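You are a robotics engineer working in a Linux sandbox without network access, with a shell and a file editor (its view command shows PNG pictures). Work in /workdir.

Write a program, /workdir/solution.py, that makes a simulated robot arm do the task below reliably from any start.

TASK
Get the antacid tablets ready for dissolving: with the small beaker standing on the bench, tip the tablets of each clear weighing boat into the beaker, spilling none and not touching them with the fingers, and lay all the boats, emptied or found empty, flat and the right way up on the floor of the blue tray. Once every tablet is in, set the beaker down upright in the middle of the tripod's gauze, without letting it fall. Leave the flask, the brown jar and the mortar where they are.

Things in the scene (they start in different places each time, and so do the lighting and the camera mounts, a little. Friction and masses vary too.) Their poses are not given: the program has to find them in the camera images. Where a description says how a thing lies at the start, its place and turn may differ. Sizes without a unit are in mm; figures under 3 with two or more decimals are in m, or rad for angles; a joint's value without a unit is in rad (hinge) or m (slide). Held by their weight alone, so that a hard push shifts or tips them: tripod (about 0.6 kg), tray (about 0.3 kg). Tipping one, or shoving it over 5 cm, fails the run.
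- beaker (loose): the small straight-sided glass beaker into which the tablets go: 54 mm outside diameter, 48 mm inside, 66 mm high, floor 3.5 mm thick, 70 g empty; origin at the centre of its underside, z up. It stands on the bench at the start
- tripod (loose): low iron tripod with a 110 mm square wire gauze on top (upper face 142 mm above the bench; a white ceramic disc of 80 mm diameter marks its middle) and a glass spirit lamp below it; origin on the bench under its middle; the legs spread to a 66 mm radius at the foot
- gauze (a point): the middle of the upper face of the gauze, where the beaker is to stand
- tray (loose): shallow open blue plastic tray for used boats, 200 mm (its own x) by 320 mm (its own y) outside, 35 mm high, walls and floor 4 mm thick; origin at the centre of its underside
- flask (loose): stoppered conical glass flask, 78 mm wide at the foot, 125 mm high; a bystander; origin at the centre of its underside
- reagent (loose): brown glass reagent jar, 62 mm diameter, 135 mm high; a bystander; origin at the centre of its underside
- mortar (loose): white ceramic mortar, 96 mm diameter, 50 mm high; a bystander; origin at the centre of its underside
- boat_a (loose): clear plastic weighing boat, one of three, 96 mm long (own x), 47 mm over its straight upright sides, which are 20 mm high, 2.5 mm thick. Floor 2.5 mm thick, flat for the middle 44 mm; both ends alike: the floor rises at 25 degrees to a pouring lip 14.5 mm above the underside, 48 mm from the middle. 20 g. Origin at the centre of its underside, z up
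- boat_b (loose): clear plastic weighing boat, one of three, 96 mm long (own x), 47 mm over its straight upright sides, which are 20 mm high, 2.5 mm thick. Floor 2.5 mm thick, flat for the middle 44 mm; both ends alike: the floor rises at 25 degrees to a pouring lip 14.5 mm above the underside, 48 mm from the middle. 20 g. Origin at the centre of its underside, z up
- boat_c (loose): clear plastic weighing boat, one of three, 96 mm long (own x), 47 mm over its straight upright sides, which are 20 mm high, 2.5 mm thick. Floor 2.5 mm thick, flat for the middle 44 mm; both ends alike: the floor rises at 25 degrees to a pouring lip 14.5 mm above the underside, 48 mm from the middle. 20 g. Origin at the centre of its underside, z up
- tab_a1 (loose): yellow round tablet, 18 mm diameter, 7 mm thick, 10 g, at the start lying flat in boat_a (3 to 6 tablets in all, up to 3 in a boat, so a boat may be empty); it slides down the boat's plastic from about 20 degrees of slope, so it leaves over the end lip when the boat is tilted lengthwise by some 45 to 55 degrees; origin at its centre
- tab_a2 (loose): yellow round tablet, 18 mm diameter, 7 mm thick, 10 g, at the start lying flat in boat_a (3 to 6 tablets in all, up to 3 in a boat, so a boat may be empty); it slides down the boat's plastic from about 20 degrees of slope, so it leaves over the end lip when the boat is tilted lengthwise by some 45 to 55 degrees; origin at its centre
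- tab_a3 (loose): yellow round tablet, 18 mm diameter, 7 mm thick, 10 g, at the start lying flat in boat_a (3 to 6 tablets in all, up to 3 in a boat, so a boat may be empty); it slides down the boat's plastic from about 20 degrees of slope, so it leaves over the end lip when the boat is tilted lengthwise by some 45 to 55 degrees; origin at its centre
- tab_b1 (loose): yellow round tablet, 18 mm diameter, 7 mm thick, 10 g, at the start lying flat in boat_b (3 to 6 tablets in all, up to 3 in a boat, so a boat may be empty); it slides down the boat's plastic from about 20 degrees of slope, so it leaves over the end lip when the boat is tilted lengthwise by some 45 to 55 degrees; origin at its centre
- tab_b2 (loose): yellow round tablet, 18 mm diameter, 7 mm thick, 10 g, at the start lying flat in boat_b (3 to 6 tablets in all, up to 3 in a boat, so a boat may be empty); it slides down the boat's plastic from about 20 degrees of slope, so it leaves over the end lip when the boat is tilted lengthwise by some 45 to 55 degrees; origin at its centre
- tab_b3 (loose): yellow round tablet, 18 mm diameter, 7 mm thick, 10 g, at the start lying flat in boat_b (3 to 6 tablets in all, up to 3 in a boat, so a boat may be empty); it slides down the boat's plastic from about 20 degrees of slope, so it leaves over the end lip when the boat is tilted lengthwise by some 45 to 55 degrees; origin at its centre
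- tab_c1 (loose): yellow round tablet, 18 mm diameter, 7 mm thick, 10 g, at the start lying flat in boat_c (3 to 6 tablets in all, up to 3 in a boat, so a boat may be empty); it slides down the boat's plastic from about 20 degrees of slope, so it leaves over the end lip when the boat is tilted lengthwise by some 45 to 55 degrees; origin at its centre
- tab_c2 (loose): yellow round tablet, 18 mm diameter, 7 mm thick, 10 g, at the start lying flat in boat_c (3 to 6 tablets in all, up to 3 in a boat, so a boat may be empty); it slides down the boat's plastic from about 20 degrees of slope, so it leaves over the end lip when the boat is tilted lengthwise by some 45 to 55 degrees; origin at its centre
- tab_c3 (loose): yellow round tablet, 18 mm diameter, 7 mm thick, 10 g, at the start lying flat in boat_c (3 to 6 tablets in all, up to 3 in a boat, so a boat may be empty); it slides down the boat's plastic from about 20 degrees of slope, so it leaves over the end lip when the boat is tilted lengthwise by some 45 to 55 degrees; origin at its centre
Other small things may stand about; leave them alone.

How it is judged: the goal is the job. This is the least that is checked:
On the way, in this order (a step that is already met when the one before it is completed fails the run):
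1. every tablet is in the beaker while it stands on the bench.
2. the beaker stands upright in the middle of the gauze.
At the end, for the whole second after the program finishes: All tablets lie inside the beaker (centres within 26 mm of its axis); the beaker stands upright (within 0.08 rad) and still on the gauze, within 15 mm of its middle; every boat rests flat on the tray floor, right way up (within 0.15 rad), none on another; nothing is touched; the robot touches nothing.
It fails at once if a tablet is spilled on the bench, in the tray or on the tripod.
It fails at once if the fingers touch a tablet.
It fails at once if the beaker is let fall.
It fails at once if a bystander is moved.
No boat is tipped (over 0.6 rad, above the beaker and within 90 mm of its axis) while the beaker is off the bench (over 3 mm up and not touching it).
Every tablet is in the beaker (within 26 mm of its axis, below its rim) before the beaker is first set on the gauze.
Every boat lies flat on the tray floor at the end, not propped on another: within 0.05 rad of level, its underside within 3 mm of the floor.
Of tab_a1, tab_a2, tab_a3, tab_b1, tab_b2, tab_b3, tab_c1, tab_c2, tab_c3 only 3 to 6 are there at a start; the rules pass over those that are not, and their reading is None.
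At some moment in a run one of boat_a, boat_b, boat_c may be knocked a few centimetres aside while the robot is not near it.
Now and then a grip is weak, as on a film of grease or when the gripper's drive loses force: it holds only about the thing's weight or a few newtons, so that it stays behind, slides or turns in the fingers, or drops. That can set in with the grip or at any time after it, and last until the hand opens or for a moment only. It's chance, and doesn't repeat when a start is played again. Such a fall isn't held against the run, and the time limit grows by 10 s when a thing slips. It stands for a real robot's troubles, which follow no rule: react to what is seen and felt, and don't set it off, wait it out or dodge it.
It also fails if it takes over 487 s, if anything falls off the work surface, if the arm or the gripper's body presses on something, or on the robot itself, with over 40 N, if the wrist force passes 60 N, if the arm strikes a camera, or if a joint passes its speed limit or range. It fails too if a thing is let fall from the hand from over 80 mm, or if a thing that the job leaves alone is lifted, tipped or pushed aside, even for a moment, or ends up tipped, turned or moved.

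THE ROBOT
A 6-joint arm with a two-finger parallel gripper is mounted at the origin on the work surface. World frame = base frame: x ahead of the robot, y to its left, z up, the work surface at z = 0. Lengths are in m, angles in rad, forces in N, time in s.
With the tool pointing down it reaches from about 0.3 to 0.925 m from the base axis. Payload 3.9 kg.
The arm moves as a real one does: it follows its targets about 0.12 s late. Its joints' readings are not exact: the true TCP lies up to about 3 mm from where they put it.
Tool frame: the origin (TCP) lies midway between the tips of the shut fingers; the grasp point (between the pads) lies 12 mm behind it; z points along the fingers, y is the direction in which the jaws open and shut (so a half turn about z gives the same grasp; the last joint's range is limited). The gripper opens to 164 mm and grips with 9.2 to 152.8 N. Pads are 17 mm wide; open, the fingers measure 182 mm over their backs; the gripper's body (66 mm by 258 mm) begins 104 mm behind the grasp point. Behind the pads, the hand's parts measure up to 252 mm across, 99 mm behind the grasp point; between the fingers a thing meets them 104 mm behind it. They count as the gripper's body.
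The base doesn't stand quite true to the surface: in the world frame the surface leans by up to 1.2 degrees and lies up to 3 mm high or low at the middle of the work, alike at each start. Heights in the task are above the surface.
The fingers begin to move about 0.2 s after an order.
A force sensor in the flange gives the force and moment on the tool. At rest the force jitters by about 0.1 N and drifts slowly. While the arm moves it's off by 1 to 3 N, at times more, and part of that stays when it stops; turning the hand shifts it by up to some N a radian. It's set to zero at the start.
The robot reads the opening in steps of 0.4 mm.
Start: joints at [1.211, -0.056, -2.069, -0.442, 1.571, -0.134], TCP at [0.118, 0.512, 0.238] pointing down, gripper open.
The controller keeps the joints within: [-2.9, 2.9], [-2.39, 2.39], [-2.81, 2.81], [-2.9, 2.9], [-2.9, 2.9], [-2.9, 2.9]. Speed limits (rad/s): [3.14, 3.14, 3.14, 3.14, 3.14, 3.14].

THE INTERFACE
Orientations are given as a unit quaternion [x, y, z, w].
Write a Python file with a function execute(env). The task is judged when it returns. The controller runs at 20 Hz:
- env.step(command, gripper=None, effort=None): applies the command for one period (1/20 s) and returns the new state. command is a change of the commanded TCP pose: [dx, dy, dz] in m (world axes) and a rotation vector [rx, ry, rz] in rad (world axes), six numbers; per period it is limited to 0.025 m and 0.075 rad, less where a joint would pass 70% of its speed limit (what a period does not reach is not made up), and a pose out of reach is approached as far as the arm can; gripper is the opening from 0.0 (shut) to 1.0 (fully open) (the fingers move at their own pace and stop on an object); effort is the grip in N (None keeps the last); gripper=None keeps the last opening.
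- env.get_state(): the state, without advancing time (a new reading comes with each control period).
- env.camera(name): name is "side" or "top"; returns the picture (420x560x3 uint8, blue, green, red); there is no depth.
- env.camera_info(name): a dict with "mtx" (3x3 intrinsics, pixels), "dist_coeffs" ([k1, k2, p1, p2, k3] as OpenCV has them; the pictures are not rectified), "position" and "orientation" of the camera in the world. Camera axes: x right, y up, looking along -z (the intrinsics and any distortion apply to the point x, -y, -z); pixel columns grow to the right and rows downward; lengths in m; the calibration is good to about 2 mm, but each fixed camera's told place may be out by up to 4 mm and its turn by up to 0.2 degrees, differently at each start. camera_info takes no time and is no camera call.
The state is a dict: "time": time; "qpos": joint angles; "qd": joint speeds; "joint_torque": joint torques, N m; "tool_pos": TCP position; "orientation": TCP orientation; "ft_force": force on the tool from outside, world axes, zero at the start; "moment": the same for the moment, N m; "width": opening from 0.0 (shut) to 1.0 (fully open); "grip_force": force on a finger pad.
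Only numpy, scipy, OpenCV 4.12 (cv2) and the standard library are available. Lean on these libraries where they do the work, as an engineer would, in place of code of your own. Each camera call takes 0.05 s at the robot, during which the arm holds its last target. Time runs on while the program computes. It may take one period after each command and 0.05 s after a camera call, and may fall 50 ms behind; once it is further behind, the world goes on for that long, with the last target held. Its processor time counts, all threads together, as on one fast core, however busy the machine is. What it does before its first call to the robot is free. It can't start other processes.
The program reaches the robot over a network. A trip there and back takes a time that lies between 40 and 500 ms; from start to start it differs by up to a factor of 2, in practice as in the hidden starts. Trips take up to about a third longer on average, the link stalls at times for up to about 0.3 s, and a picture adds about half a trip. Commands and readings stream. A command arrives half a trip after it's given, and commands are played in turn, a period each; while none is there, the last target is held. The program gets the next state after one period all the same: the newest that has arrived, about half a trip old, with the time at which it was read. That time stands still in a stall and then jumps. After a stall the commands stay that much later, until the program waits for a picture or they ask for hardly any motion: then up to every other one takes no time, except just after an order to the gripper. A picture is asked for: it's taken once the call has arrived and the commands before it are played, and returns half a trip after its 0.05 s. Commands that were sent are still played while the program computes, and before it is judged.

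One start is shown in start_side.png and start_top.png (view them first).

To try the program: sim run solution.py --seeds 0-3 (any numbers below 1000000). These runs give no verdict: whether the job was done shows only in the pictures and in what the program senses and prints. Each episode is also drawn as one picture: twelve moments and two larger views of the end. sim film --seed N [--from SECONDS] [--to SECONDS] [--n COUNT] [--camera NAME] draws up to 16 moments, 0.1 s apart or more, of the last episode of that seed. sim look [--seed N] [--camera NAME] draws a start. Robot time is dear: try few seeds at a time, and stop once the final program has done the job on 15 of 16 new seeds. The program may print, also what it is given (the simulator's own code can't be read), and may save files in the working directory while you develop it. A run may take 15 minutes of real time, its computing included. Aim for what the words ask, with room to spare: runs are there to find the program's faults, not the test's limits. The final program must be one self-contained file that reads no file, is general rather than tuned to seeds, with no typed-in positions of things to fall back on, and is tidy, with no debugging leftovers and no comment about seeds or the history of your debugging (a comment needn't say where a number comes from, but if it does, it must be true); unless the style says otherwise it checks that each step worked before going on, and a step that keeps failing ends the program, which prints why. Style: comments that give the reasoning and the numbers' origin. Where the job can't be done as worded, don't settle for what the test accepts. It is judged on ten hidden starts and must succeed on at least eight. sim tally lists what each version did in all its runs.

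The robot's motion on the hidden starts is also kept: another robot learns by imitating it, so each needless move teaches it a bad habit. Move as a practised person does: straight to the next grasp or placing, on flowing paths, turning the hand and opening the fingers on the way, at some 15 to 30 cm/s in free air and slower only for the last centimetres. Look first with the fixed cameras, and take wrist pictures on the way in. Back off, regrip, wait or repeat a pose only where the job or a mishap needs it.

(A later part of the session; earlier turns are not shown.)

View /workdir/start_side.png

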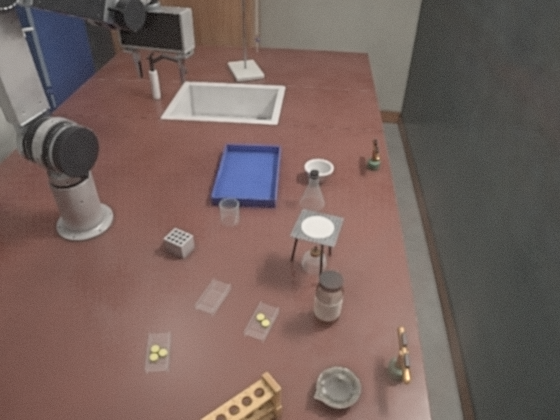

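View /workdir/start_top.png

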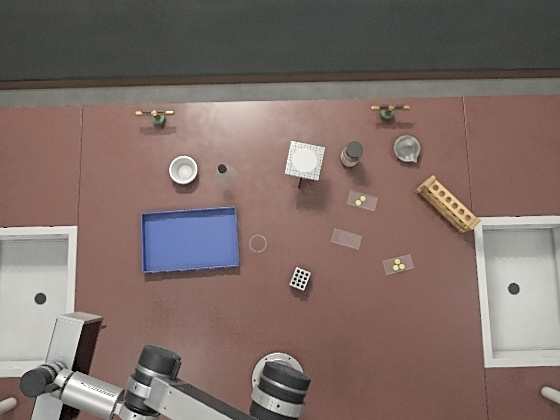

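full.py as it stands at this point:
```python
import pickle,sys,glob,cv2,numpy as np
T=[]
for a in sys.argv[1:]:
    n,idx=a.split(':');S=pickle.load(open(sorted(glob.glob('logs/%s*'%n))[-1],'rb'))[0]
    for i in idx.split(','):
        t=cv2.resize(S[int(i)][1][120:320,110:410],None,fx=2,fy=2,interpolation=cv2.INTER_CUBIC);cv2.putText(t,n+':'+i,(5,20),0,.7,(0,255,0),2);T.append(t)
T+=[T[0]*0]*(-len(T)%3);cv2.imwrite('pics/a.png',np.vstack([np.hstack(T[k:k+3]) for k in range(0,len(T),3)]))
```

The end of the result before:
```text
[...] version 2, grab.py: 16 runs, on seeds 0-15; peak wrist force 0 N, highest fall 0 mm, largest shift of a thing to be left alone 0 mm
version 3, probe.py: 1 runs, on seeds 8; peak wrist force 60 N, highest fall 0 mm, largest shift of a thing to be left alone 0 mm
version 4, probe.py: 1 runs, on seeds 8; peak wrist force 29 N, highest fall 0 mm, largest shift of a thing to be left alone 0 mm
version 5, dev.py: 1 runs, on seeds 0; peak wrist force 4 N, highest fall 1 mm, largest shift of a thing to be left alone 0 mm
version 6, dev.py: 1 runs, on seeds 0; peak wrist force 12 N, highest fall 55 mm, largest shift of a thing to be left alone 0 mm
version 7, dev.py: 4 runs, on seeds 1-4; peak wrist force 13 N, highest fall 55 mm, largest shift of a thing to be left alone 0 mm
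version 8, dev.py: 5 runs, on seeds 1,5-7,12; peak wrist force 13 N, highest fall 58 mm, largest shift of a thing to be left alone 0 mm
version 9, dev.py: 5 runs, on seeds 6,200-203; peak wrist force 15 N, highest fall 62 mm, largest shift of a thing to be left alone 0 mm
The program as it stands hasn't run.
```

```bash
cd /workdir
cat > drop_tail.py <<'P'

# test harness only: makes the hand lose its load, to exercise the recovery code
_step=Robot.step; _todo={'loaded','empty','beaker'}; _st=dict(n=0,poured=False)
_pour=Job.pour
def _p(self,*a):
    r=_pour(self,*a); _st['poured']=True; return r
Job.pour=_p
_rel=Robot.release
def _r(self,o): _st['poured']=False; return _rel(self,o)
Robot.release=_r
def _s(self,pose=None,opening=None,force=None):
    env=self.env
    if self.held_width and not _st['n']:
        beaker=self.held_width>.051 and self.held_width<.06; k=None
        if beaker and self.pose[2]>.047: k='beaker'
        elif not beaker and not _st['poured'] and self.pose[2]>.016: k='loaded'
        elif not beaker and _st['poured'] and abs(abs(self.pose[4])-np.radians(35))<.01 and np.linalg.norm(self.velocity[:2])>.008: k='empty'
        if k in _todo:
            _todo.discard(k); _st['n']=9; print('DROP',k,round(self.state['time'],1),self.pose.round(3))
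            keep=self.opening; _step(self,pose,self.held_width+.006); self.opening=keep; return
    if _st['n']:
        _st['n']-=1
        if not _st['n'] and opening is None: opening=self.opening
    _step(self,pose,opening,force)
Robot.step=_s
P
cat dev.py drop_tail.py > drop.py; sim run drop.py --seeds 103 | tee -a runs.txt
```

```text
seed 103: ran (73.24 s, 1.15 s of it while the program computed)
  peaks (forces smoothed over 0.04 s; joint_speed as a share of its limit): {'wrist_N': 13.2, 'joint_speed': 0.34}
  printed:
    DROP loaded 8.4 [ 0.454 -0.155  0.02   0.663 -0.419]
    10 s: the load slipped out of the fingers; looking again
    DROP beaker 55.6 [0.446 0.066 0.05  1.571 0.   ]
    57 s: the load slipped out of the fingers; looking again
    Done: the tablets are in the beaker, the beaker on the gauze, the boats in the tray.
    /workdir/logs/016_1991.pkl
seed 103 drawn, picture: /workdir/pics/film_37_103.png
1 run
```

View /workdir/pics/film_37_103.png

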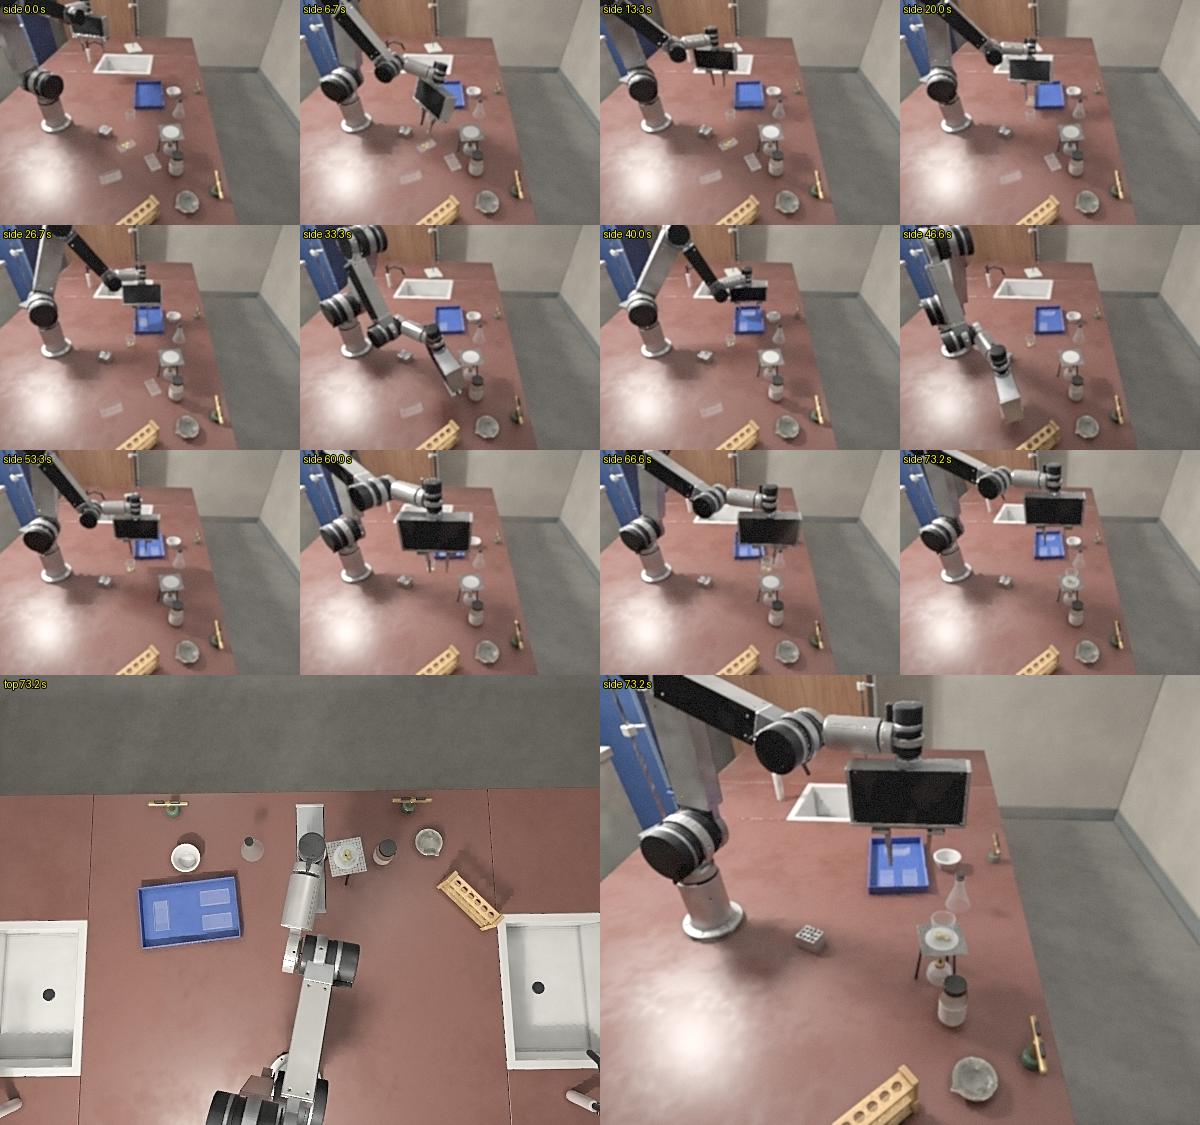

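```bash
cd /workdir
sed -i "s/_todo={'loaded','empty','beaker'}/_todo={'empty'}/; s/abs(abs(self.pose\[4\])-np.radians(35))<.01 and np.linalg.norm(self.velocity\[:2\])>.008/abs(self.velocity[4])<1e-4 and np.linalg.norm(self.velocity[:2])>.006/" drop_tail.py
cat dev.py drop_tail.py > drop.py; sim run drop.py --seeds 124 | tee -a runs.txt
```

```text
seed 124: ran (83.8 s, 1.2 s of it while the program computed)
  peaks (forces smoothed over 0.04 s; joint_speed as a share of its limit): {'wrist_N': 13.57, 'joint_speed': 0.5}
  printed:
    24 s: a boat is not where it was; looking again
    DROP empty 38.1 [0.465 0.024 0.126 1.571 0.419]
    40 s: the load slipped out of the fingers; looking again
    Done: the tablets are in the beaker, the beaker on the gauze, the boats in the tray.
    /workdir/logs/017_3124.pkl
seed 124 drawn, picture: /workdir/pics/film_38_124.png
1 run
```

View /workdir/pics/film_38_124.png

```bash
cd /workdir; sim film --seed 124 --from 37.8 --to 46 --n 12 --camera side; sim tally | tail -3
```

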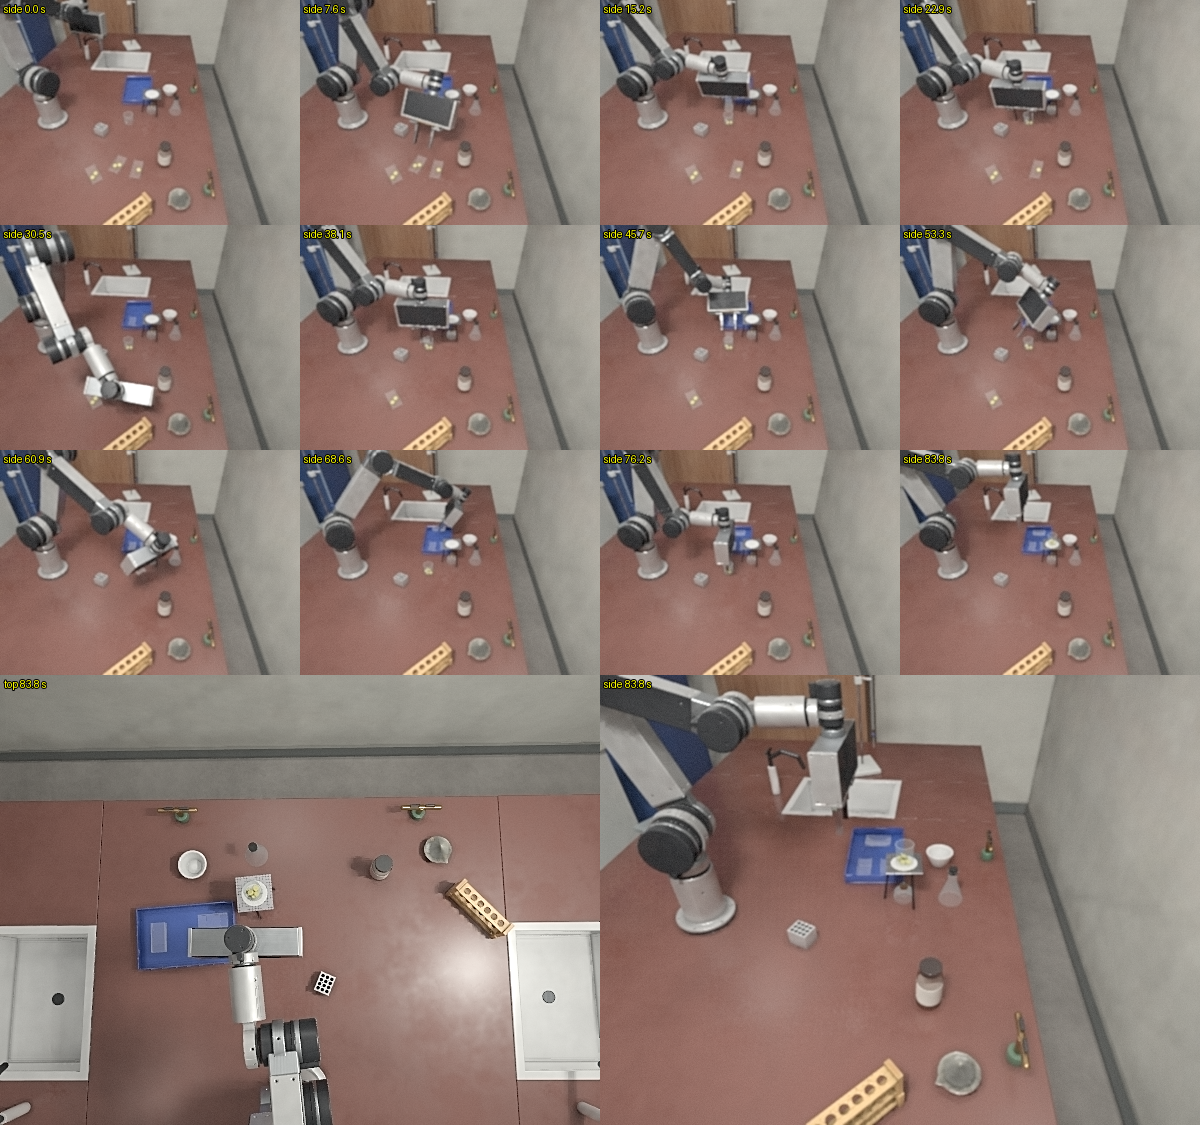

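```text
picture: /workdir/pics/part_1_124.png
version 10, drop.py: 1 runs, on seeds 103; peak wrist force 13 N, highest fall 42 mm, largest shift of a thing to be left alone 0 mm
version 11, drop.py: 1 runs, on seeds 124; peak wrist force 14 N, highest fall 57 mm, largest shift of a thing to be left alone 0 mm
The program as it stands hasn't run.
```

```bash
cd /workdir; md5sum solution.py; sim run solution.py --seeds 300-303 | tee -a runs.txt
cat > ends.py <<'P'
import sys,glob,cv2,numpy as np,os
R=[]
for s in sys.argv[1:]:
    f=max(glob.glob(f'pics/film_*_{s}.png'),key=os.path.getmtime);im=cv2.imread(f)[675:]
    r=np.hstack([cv2.resize(im[100:330,90:500],None,fx=2,fy=2,interpolation=cv2.INTER_CUBIC),cv2.resize(im[130:360,780:1080],None,fx=2,fy=2,interpolation=cv2.INTER_CUBIC)])
    cv2.putText(r,s,(5,25),0,.9,(0,255,255),2);R.append(r)
cv2.imwrite('pics/a.png',np.vstack(R))
P
python3 ends.py 300 301 302 303
```

View /workdir/pics/a.png

```text
5d507882cd5d4431609e191d2e68535f  solution.py
seed 300: ran (69.87 s, 0.88 s of it while the program computed)
  peaks (forces smoothed over 0.04 s; joint_speed as a share of its limit): {'wrist_N': 4.24, 'joint_speed': 0.52}
  printed:
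    Done: the tablets are in the beaker, the beaker on the gauze, the boats in the tray.
seed 301: ran (73.28 s, 0.74 s of it while the program computed)
  peaks (forces smoothed over 0.04 s; joint_speed as a share of its limit): {'wrist_N': 14.62, 'joint_speed': 0.51}
  printed:
    Done: the tablets are in the beaker, the beaker on the gauze, the boats in the tray.
seed 302: ran (69.76 s, 0.88 s of it while the program computed)
  peaks (forces smoothed over 0.04 s; joint_speed as a share of its limit): {'wrist_N': 12.02, 'joint_speed': 0.52}
  printed:
    Done: the tablets are in the beaker, the beaker on the gauze, the boats in the tray.
seed 303: ran (72.16 s, 1.07 s of it while the program computed)
  peaks (forces smoothed over 0.04 s; joint_speed as a share of its limit): {'wrist_N': 12.21, 'joint_speed': 0.52}
  printed:
    25 s: the grip is weak; taking hold again
    45 s: the grip is weak; taking hold again
    Done: the tablets are in the beaker, the beaker on the gauze, the boats in the tray.
seed 300 drawn, picture: /workdir/pics/film_42_300.png
seed 301 drawn, picture: /workdir/pics/film_42_301.png
seed 302 drawn, picture: /workdir/pics/film_42_302.png
seed 303 drawn, picture: /workdir/pics/film_42_303.png
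4 run
```

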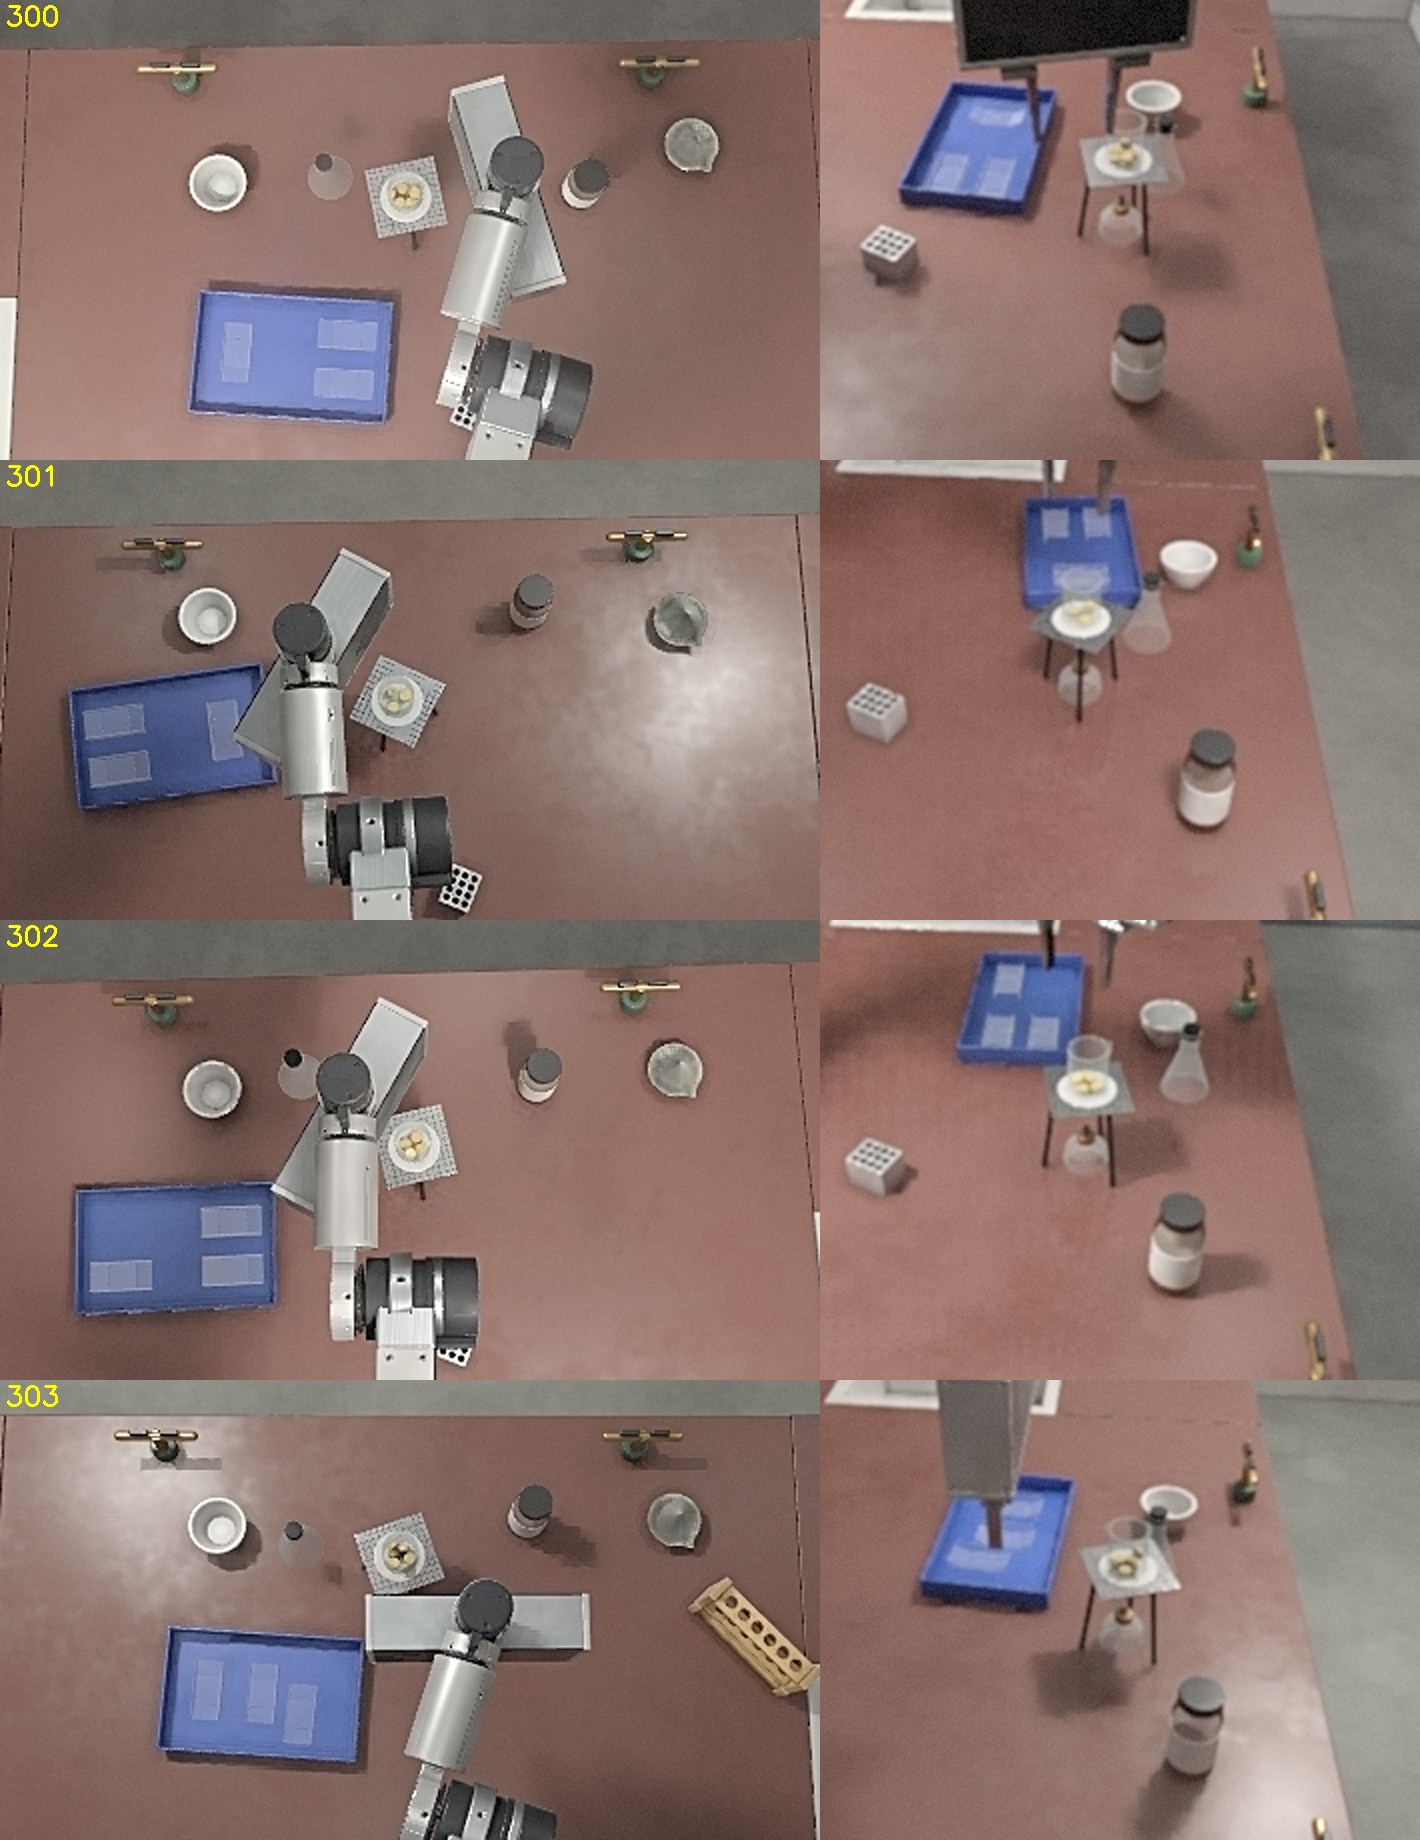

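```bash
cd /workdir; sim run solution.py --seeds 304-307 | tee -a runs.txt | grep -v drawn; python3 ends.py 304 305 306 307
```

View /workdir/pics/a.png

```text
seed 304: ran (76.21 s, 0.81 s of it while the program computed)
  peaks (forces smoothed over 0.04 s; joint_speed as a share of its limit): {'wrist_N': 4.07, 'joint_speed': 0.53}
  printed:
    9 s: the grip is weak; taking hold again
    Done: the tablets are in the beaker, the beaker on the gauze, the boats in the tray.
seed 305: ran (65.52 s, 0.87 s of it while the program computed)
  peaks (forces smoothed over 0.04 s; joint_speed as a share of its limit): {'wrist_N': 13.83, 'joint_speed': 0.48}
  printed:
    Done: the tablets are in the beaker, the beaker on the gauze, the boats in the tray.
seed 306: ran (64.1 s, 0.79 s of it while the program computed)
  peaks (forces smoothed over 0.04 s; joint_speed as a share of its limit): {'wrist_N': 11.31, 'joint_speed': 0.46}
  printed:
    Done: the tablets are in the beaker, the beaker on the gauze, the boats in the tray.
seed 307: ran (73.06 s, 0.72 s of it while the program computed)
  peaks (forces smoothed over 0.04 s; joint_speed as a share of its limit): {'wrist_N': 15.48, 'joint_speed': 0.5}
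  printed:
    Done: the tablets are in the beaker, the beaker on the gauze, the boats in the tray.
4 run
```

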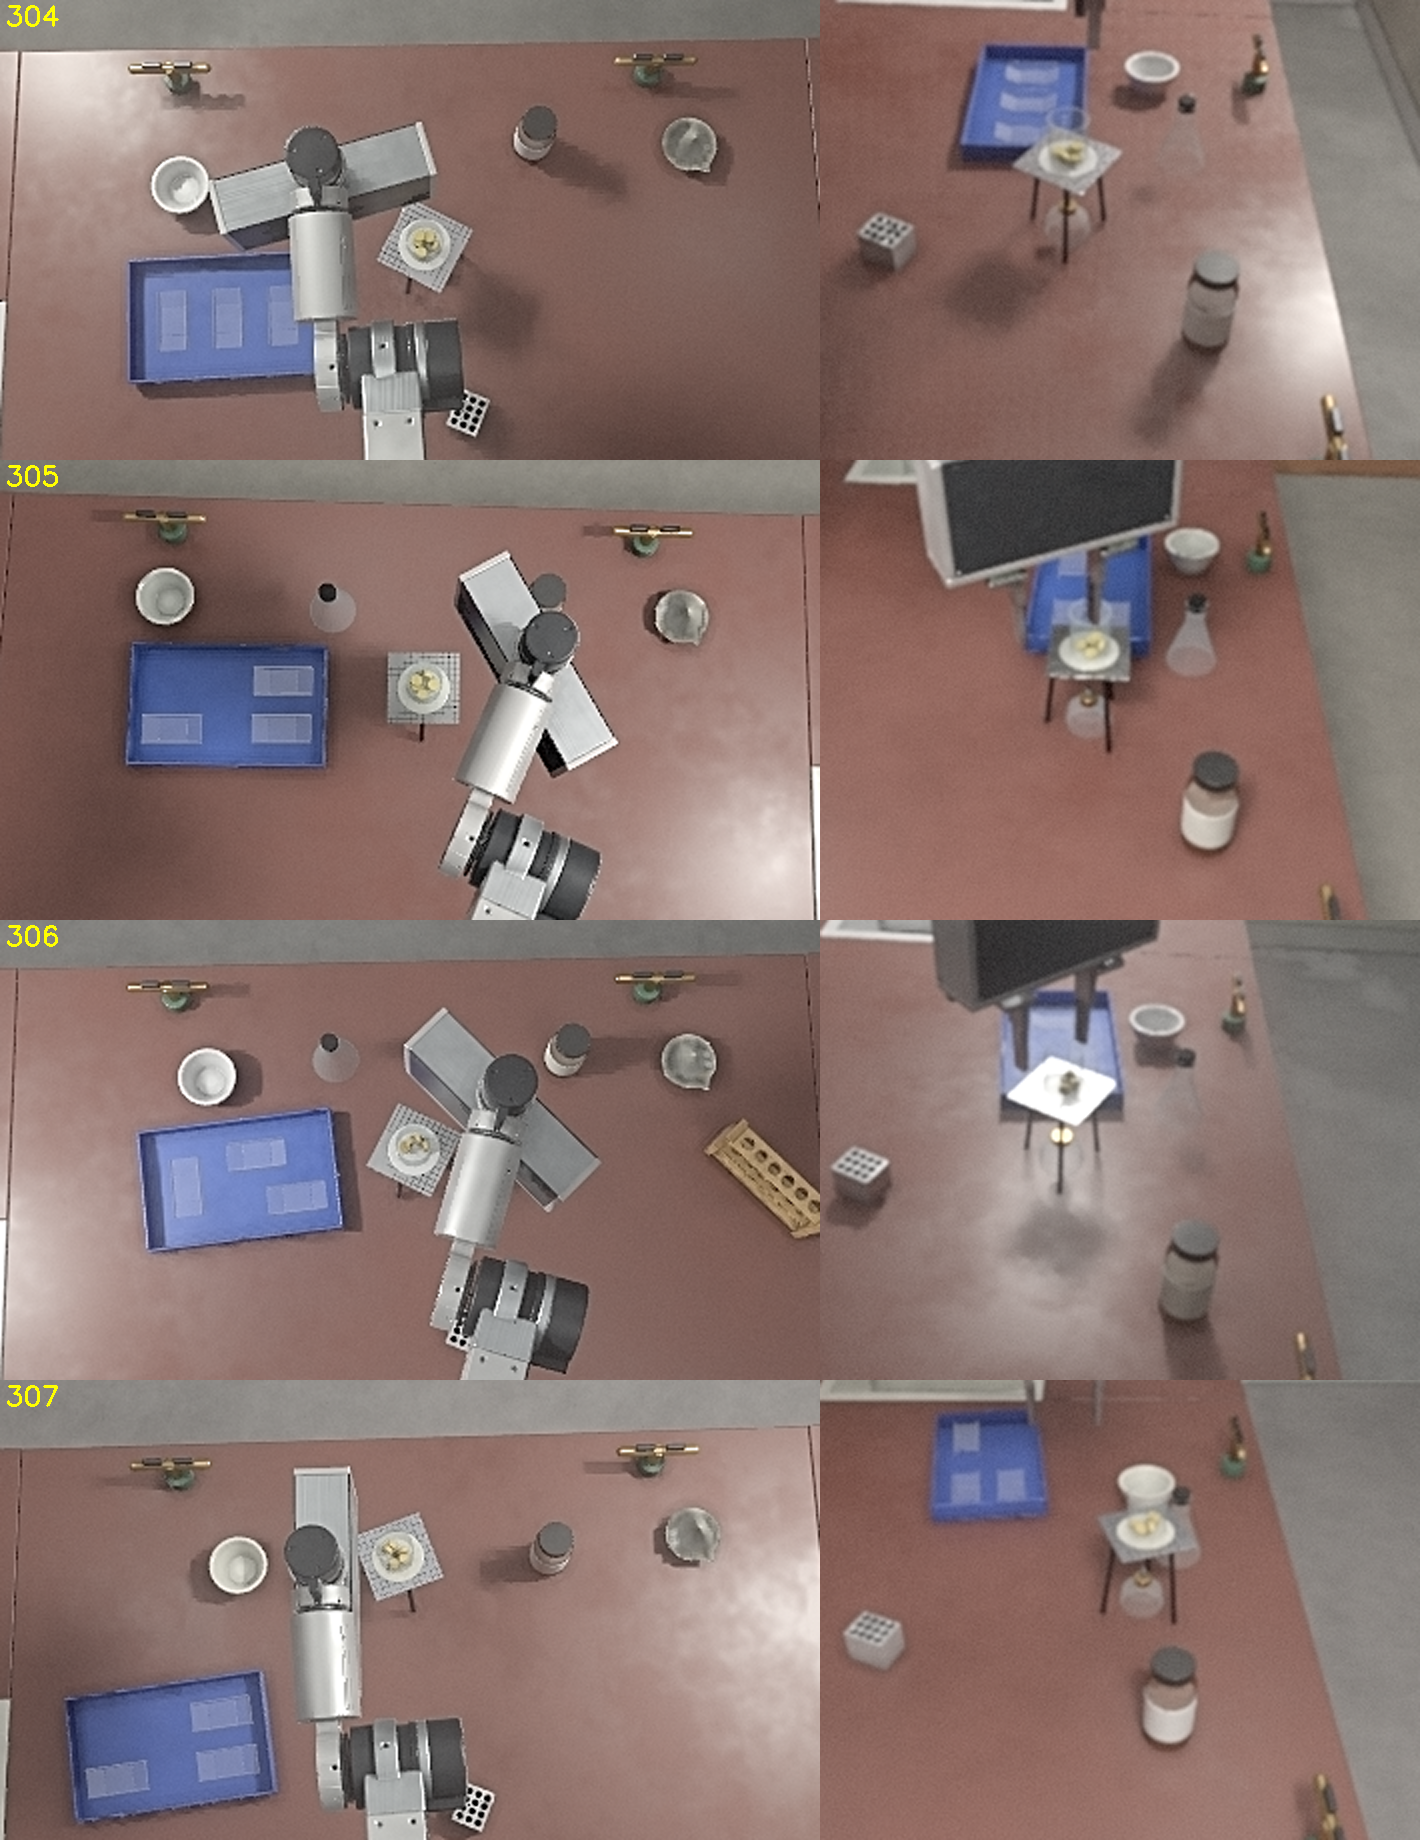

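```bash
cd /workdir; sim run solution.py --seeds 308-311 | tee -a runs.txt | grep -v drawn; python3 ends.py 308 309 310 311
```

View /workdir/pics/a.png

```text
seed 308: ran (59.44 s, 1.42 s of it while the program computed)
  peaks (forces smoothed over 0.04 s; joint_speed as a share of its limit): {'wrist_N': 12.76, 'joint_speed': 0.46}
  printed:
    Done: the tablets are in the beaker, the beaker on the gauze, the boats in the tray.
seed 309: ran (70.78 s, 1.27 s of it while the program computed)
  peaks (forces smoothed over 0.04 s; joint_speed as a share of its limit): {'wrist_N': 13.79, 'joint_speed': 0.51}
  printed:
    41 s: a boat is not where it was; looking again
    Done: the tablets are in the beaker, the beaker on the gauze, the boats in the tray.
seed 310: ran (73.9 s, 0.66 s of it while the program computed)
  peaks (forces smoothed over 0.04 s; joint_speed as a share of its limit): {'wrist_N': 13.43, 'joint_speed': 0.51}
  printed:
    Done: the tablets are in the beaker, the beaker on the gauze, the boats in the tray.
seed 311: ran (85.97 s, 1.8 s of it while the program computed)
  peaks (forces smoothed over 0.04 s; joint_speed as a share of its limit): {'wrist_N': 13.57, 'joint_speed': 0.46}
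  printed:
    9 s: the grip is weak; taking hold again
    47 s: the grip is weak; taking hold again
    Done: the tablets are in the beaker, the beaker on the gauze, the boats in the tray.
4 run
```

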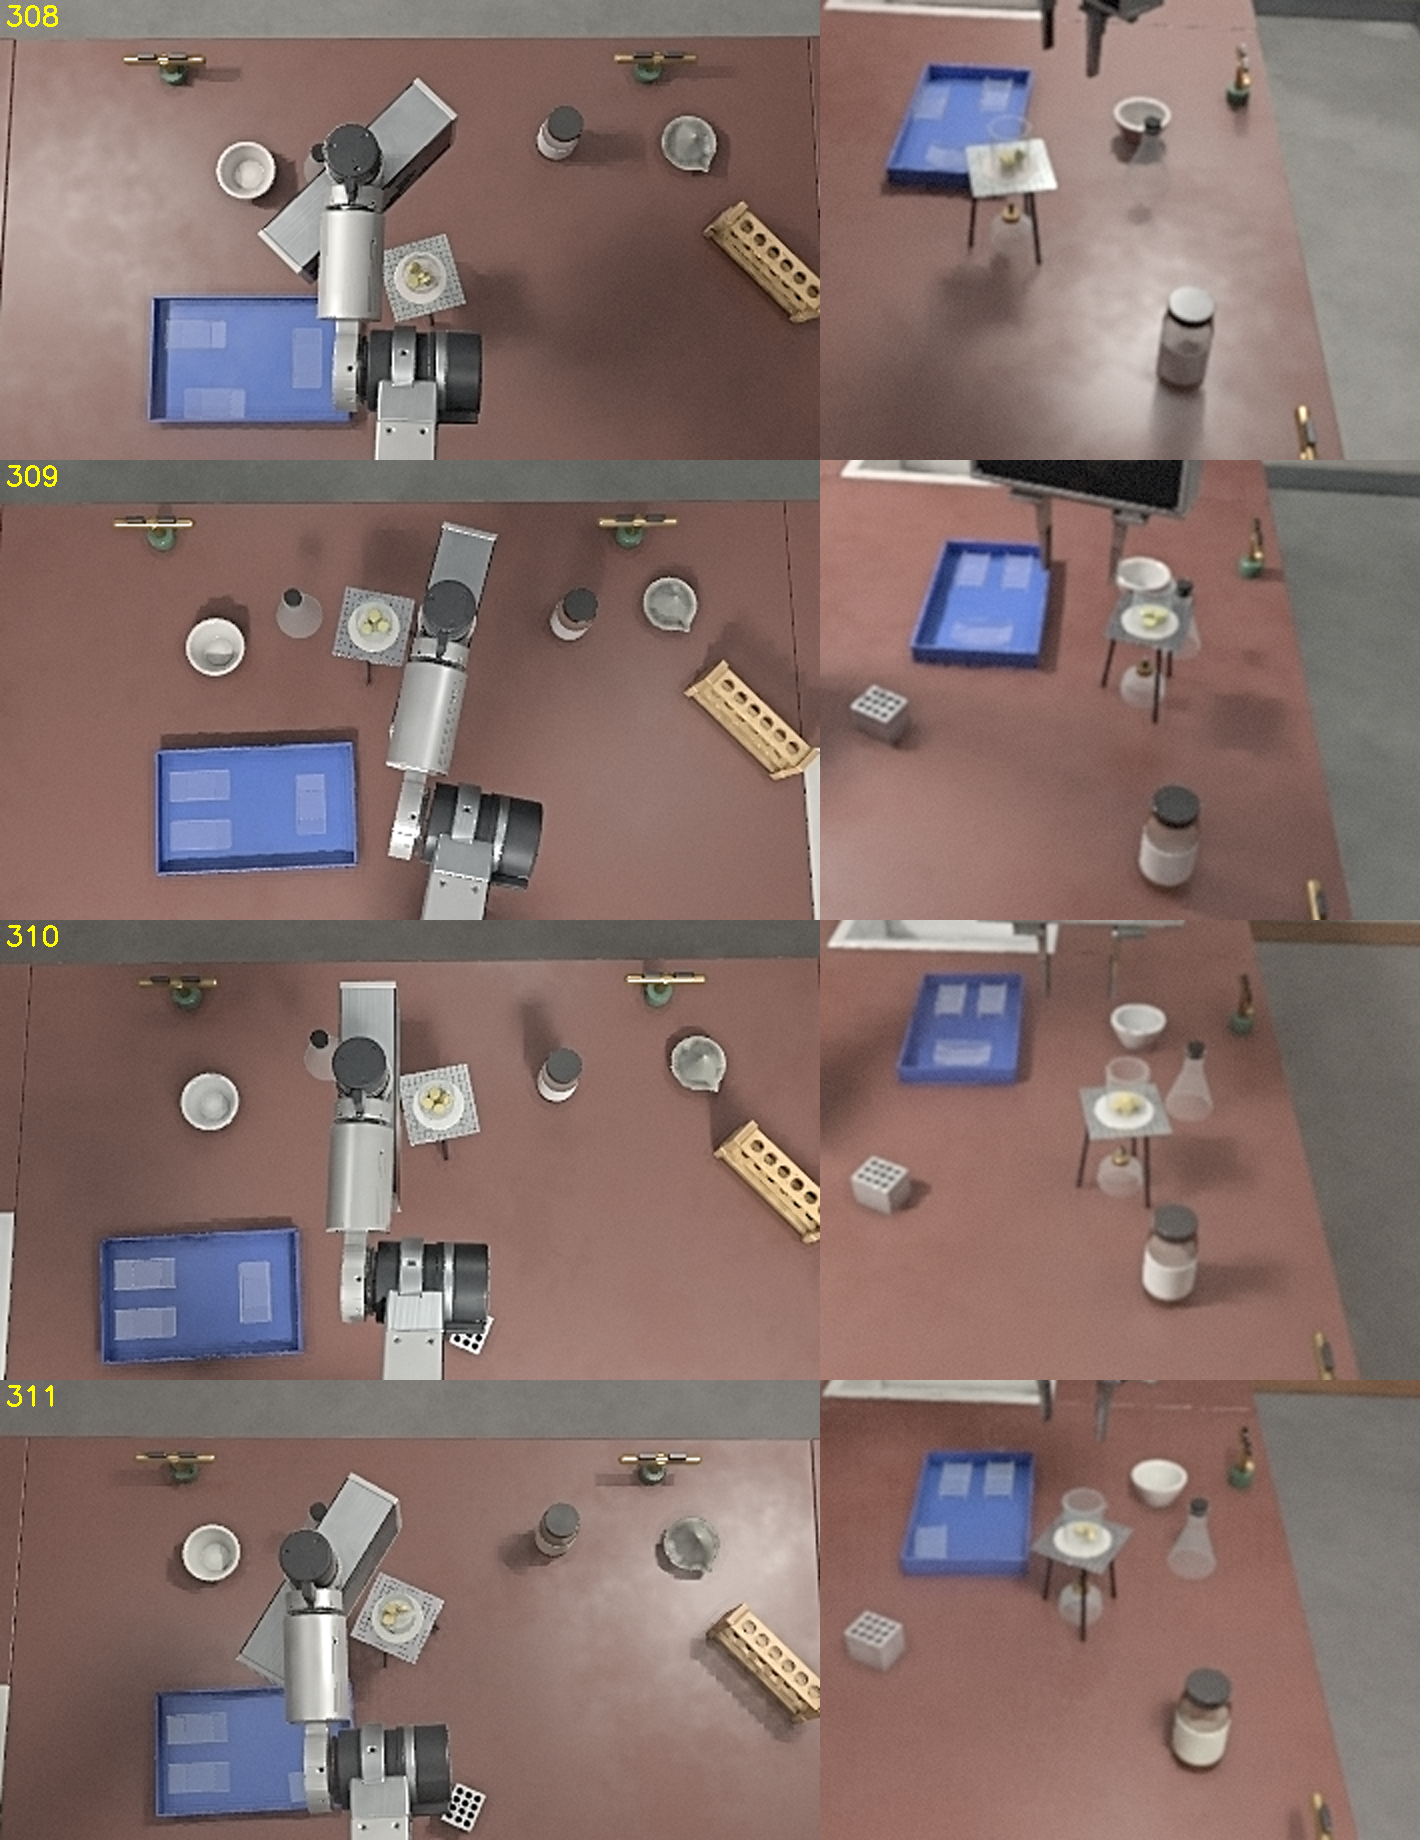

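```bash
cd /workdir; sim run solution.py --seeds 312-315 | tee -a runs.txt | grep -v drawn; python3 ends.py 312 313 314 315; sim tally | tail -4; md5sum solution.py
```

View /workdir/pics/a.png

```text
seed 312: ran (69.72 s, 1.06 s of it while the program computed)
  peaks (forces smoothed over 0.04 s; joint_speed as a share of its limit): {'wrist_N': 12.27, 'joint_speed': 0.5}
  printed:
    Done: the tablets are in the beaker, the beaker on the gauze, the boats in the tray.
seed 313: ran (68.51 s, 0.79 s of it while the program computed)
  peaks (forces smoothed over 0.04 s; joint_speed as a share of its limit): {'wrist_N': 12.62, 'joint_speed': 0.5}
  printed:
    Done: the tablets are in the beaker, the beaker on the gauze, the boats in the tray.
seed 314: ran (61.47 s, 0.92 s of it while the program computed)
  peaks (forces smoothed over 0.04 s; joint_speed as a share of its limit): {'wrist_N': 13.03, 'joint_speed': 0.48}
  printed:
    Done: the tablets are in the beaker, the beaker on the gauze, the boats in the tray.
seed 315: ran (69.08 s, 1.07 s of it while the program computed)
  peaks (forces smoothed over 0.04 s; joint_speed as a share of its limit): {'wrist_N': 11.03, 'joint_speed': 0.42}
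  printed:
    Done: the tablets are in the beaker, the beaker on the gauze, the boats in the tray.
4 run
version 9, dev.py: 5 runs, on seeds 6,200-203; peak wrist force 15 N, highest fall 62 mm, largest shift of a thing to be left alone 0 mm
version 10, drop.py: 1 runs, on seeds 103; peak wrist force 13 N, highest fall 42 mm, largest shift of a thing to be left alone 0 mm
version 11, drop.py: 1 runs, on seeds 124; peak wrist force 14 N, highest fall 57 mm, largest shift of a thing to be left alone 0 mm
version 12, solution.py as it stands: 16 runs, on seeds 300-315; peak wrist force 16 N, highest fall 56 mm, largest shift of a thing to be left alone 0 mm
5d507882cd5d4431609e191d2e68535f  solution.py
```

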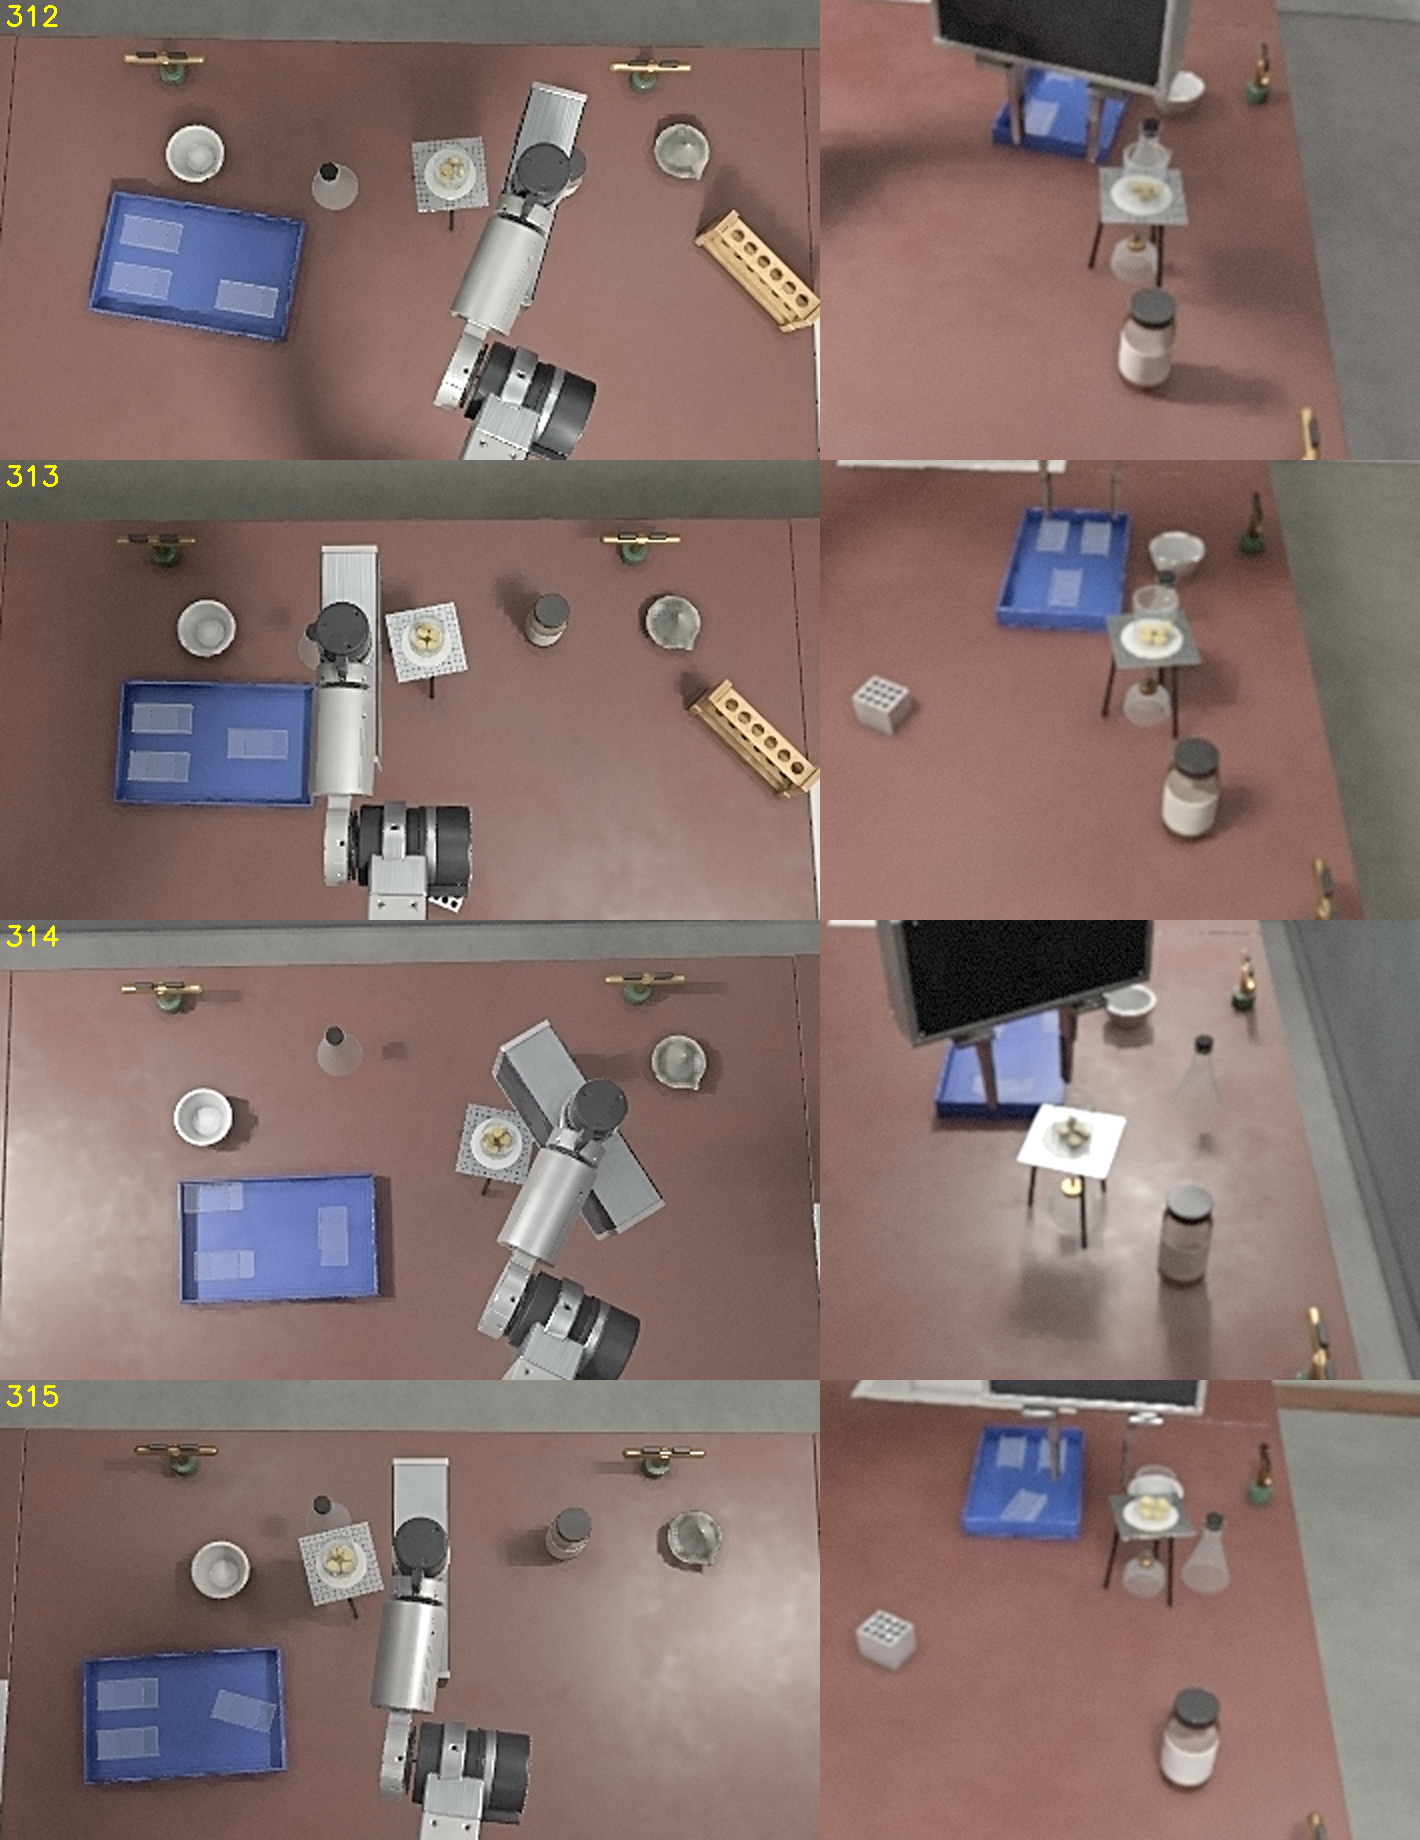

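```bash
cd /workdir; grep -niE "seed|debug|DBG|SAVE|open\(|pickle|todo|import " solution.py; python3 -m pyflakes solution.py; wc -l solution.py; md5sum solution.py
```

```text
14:import itertools
15:from dataclasses import dataclass, replace
17:import cv2
18:import numpy as np
19:from scipy import ndimage, optimize
20:from scipy.sparse import csgraph
21:from scipy.spatial import KDTree
22:from scipy.spatial.transform import Rotation
1648 solution.py
5d507882cd5d4431609e191d2e68535f  solution.py
```

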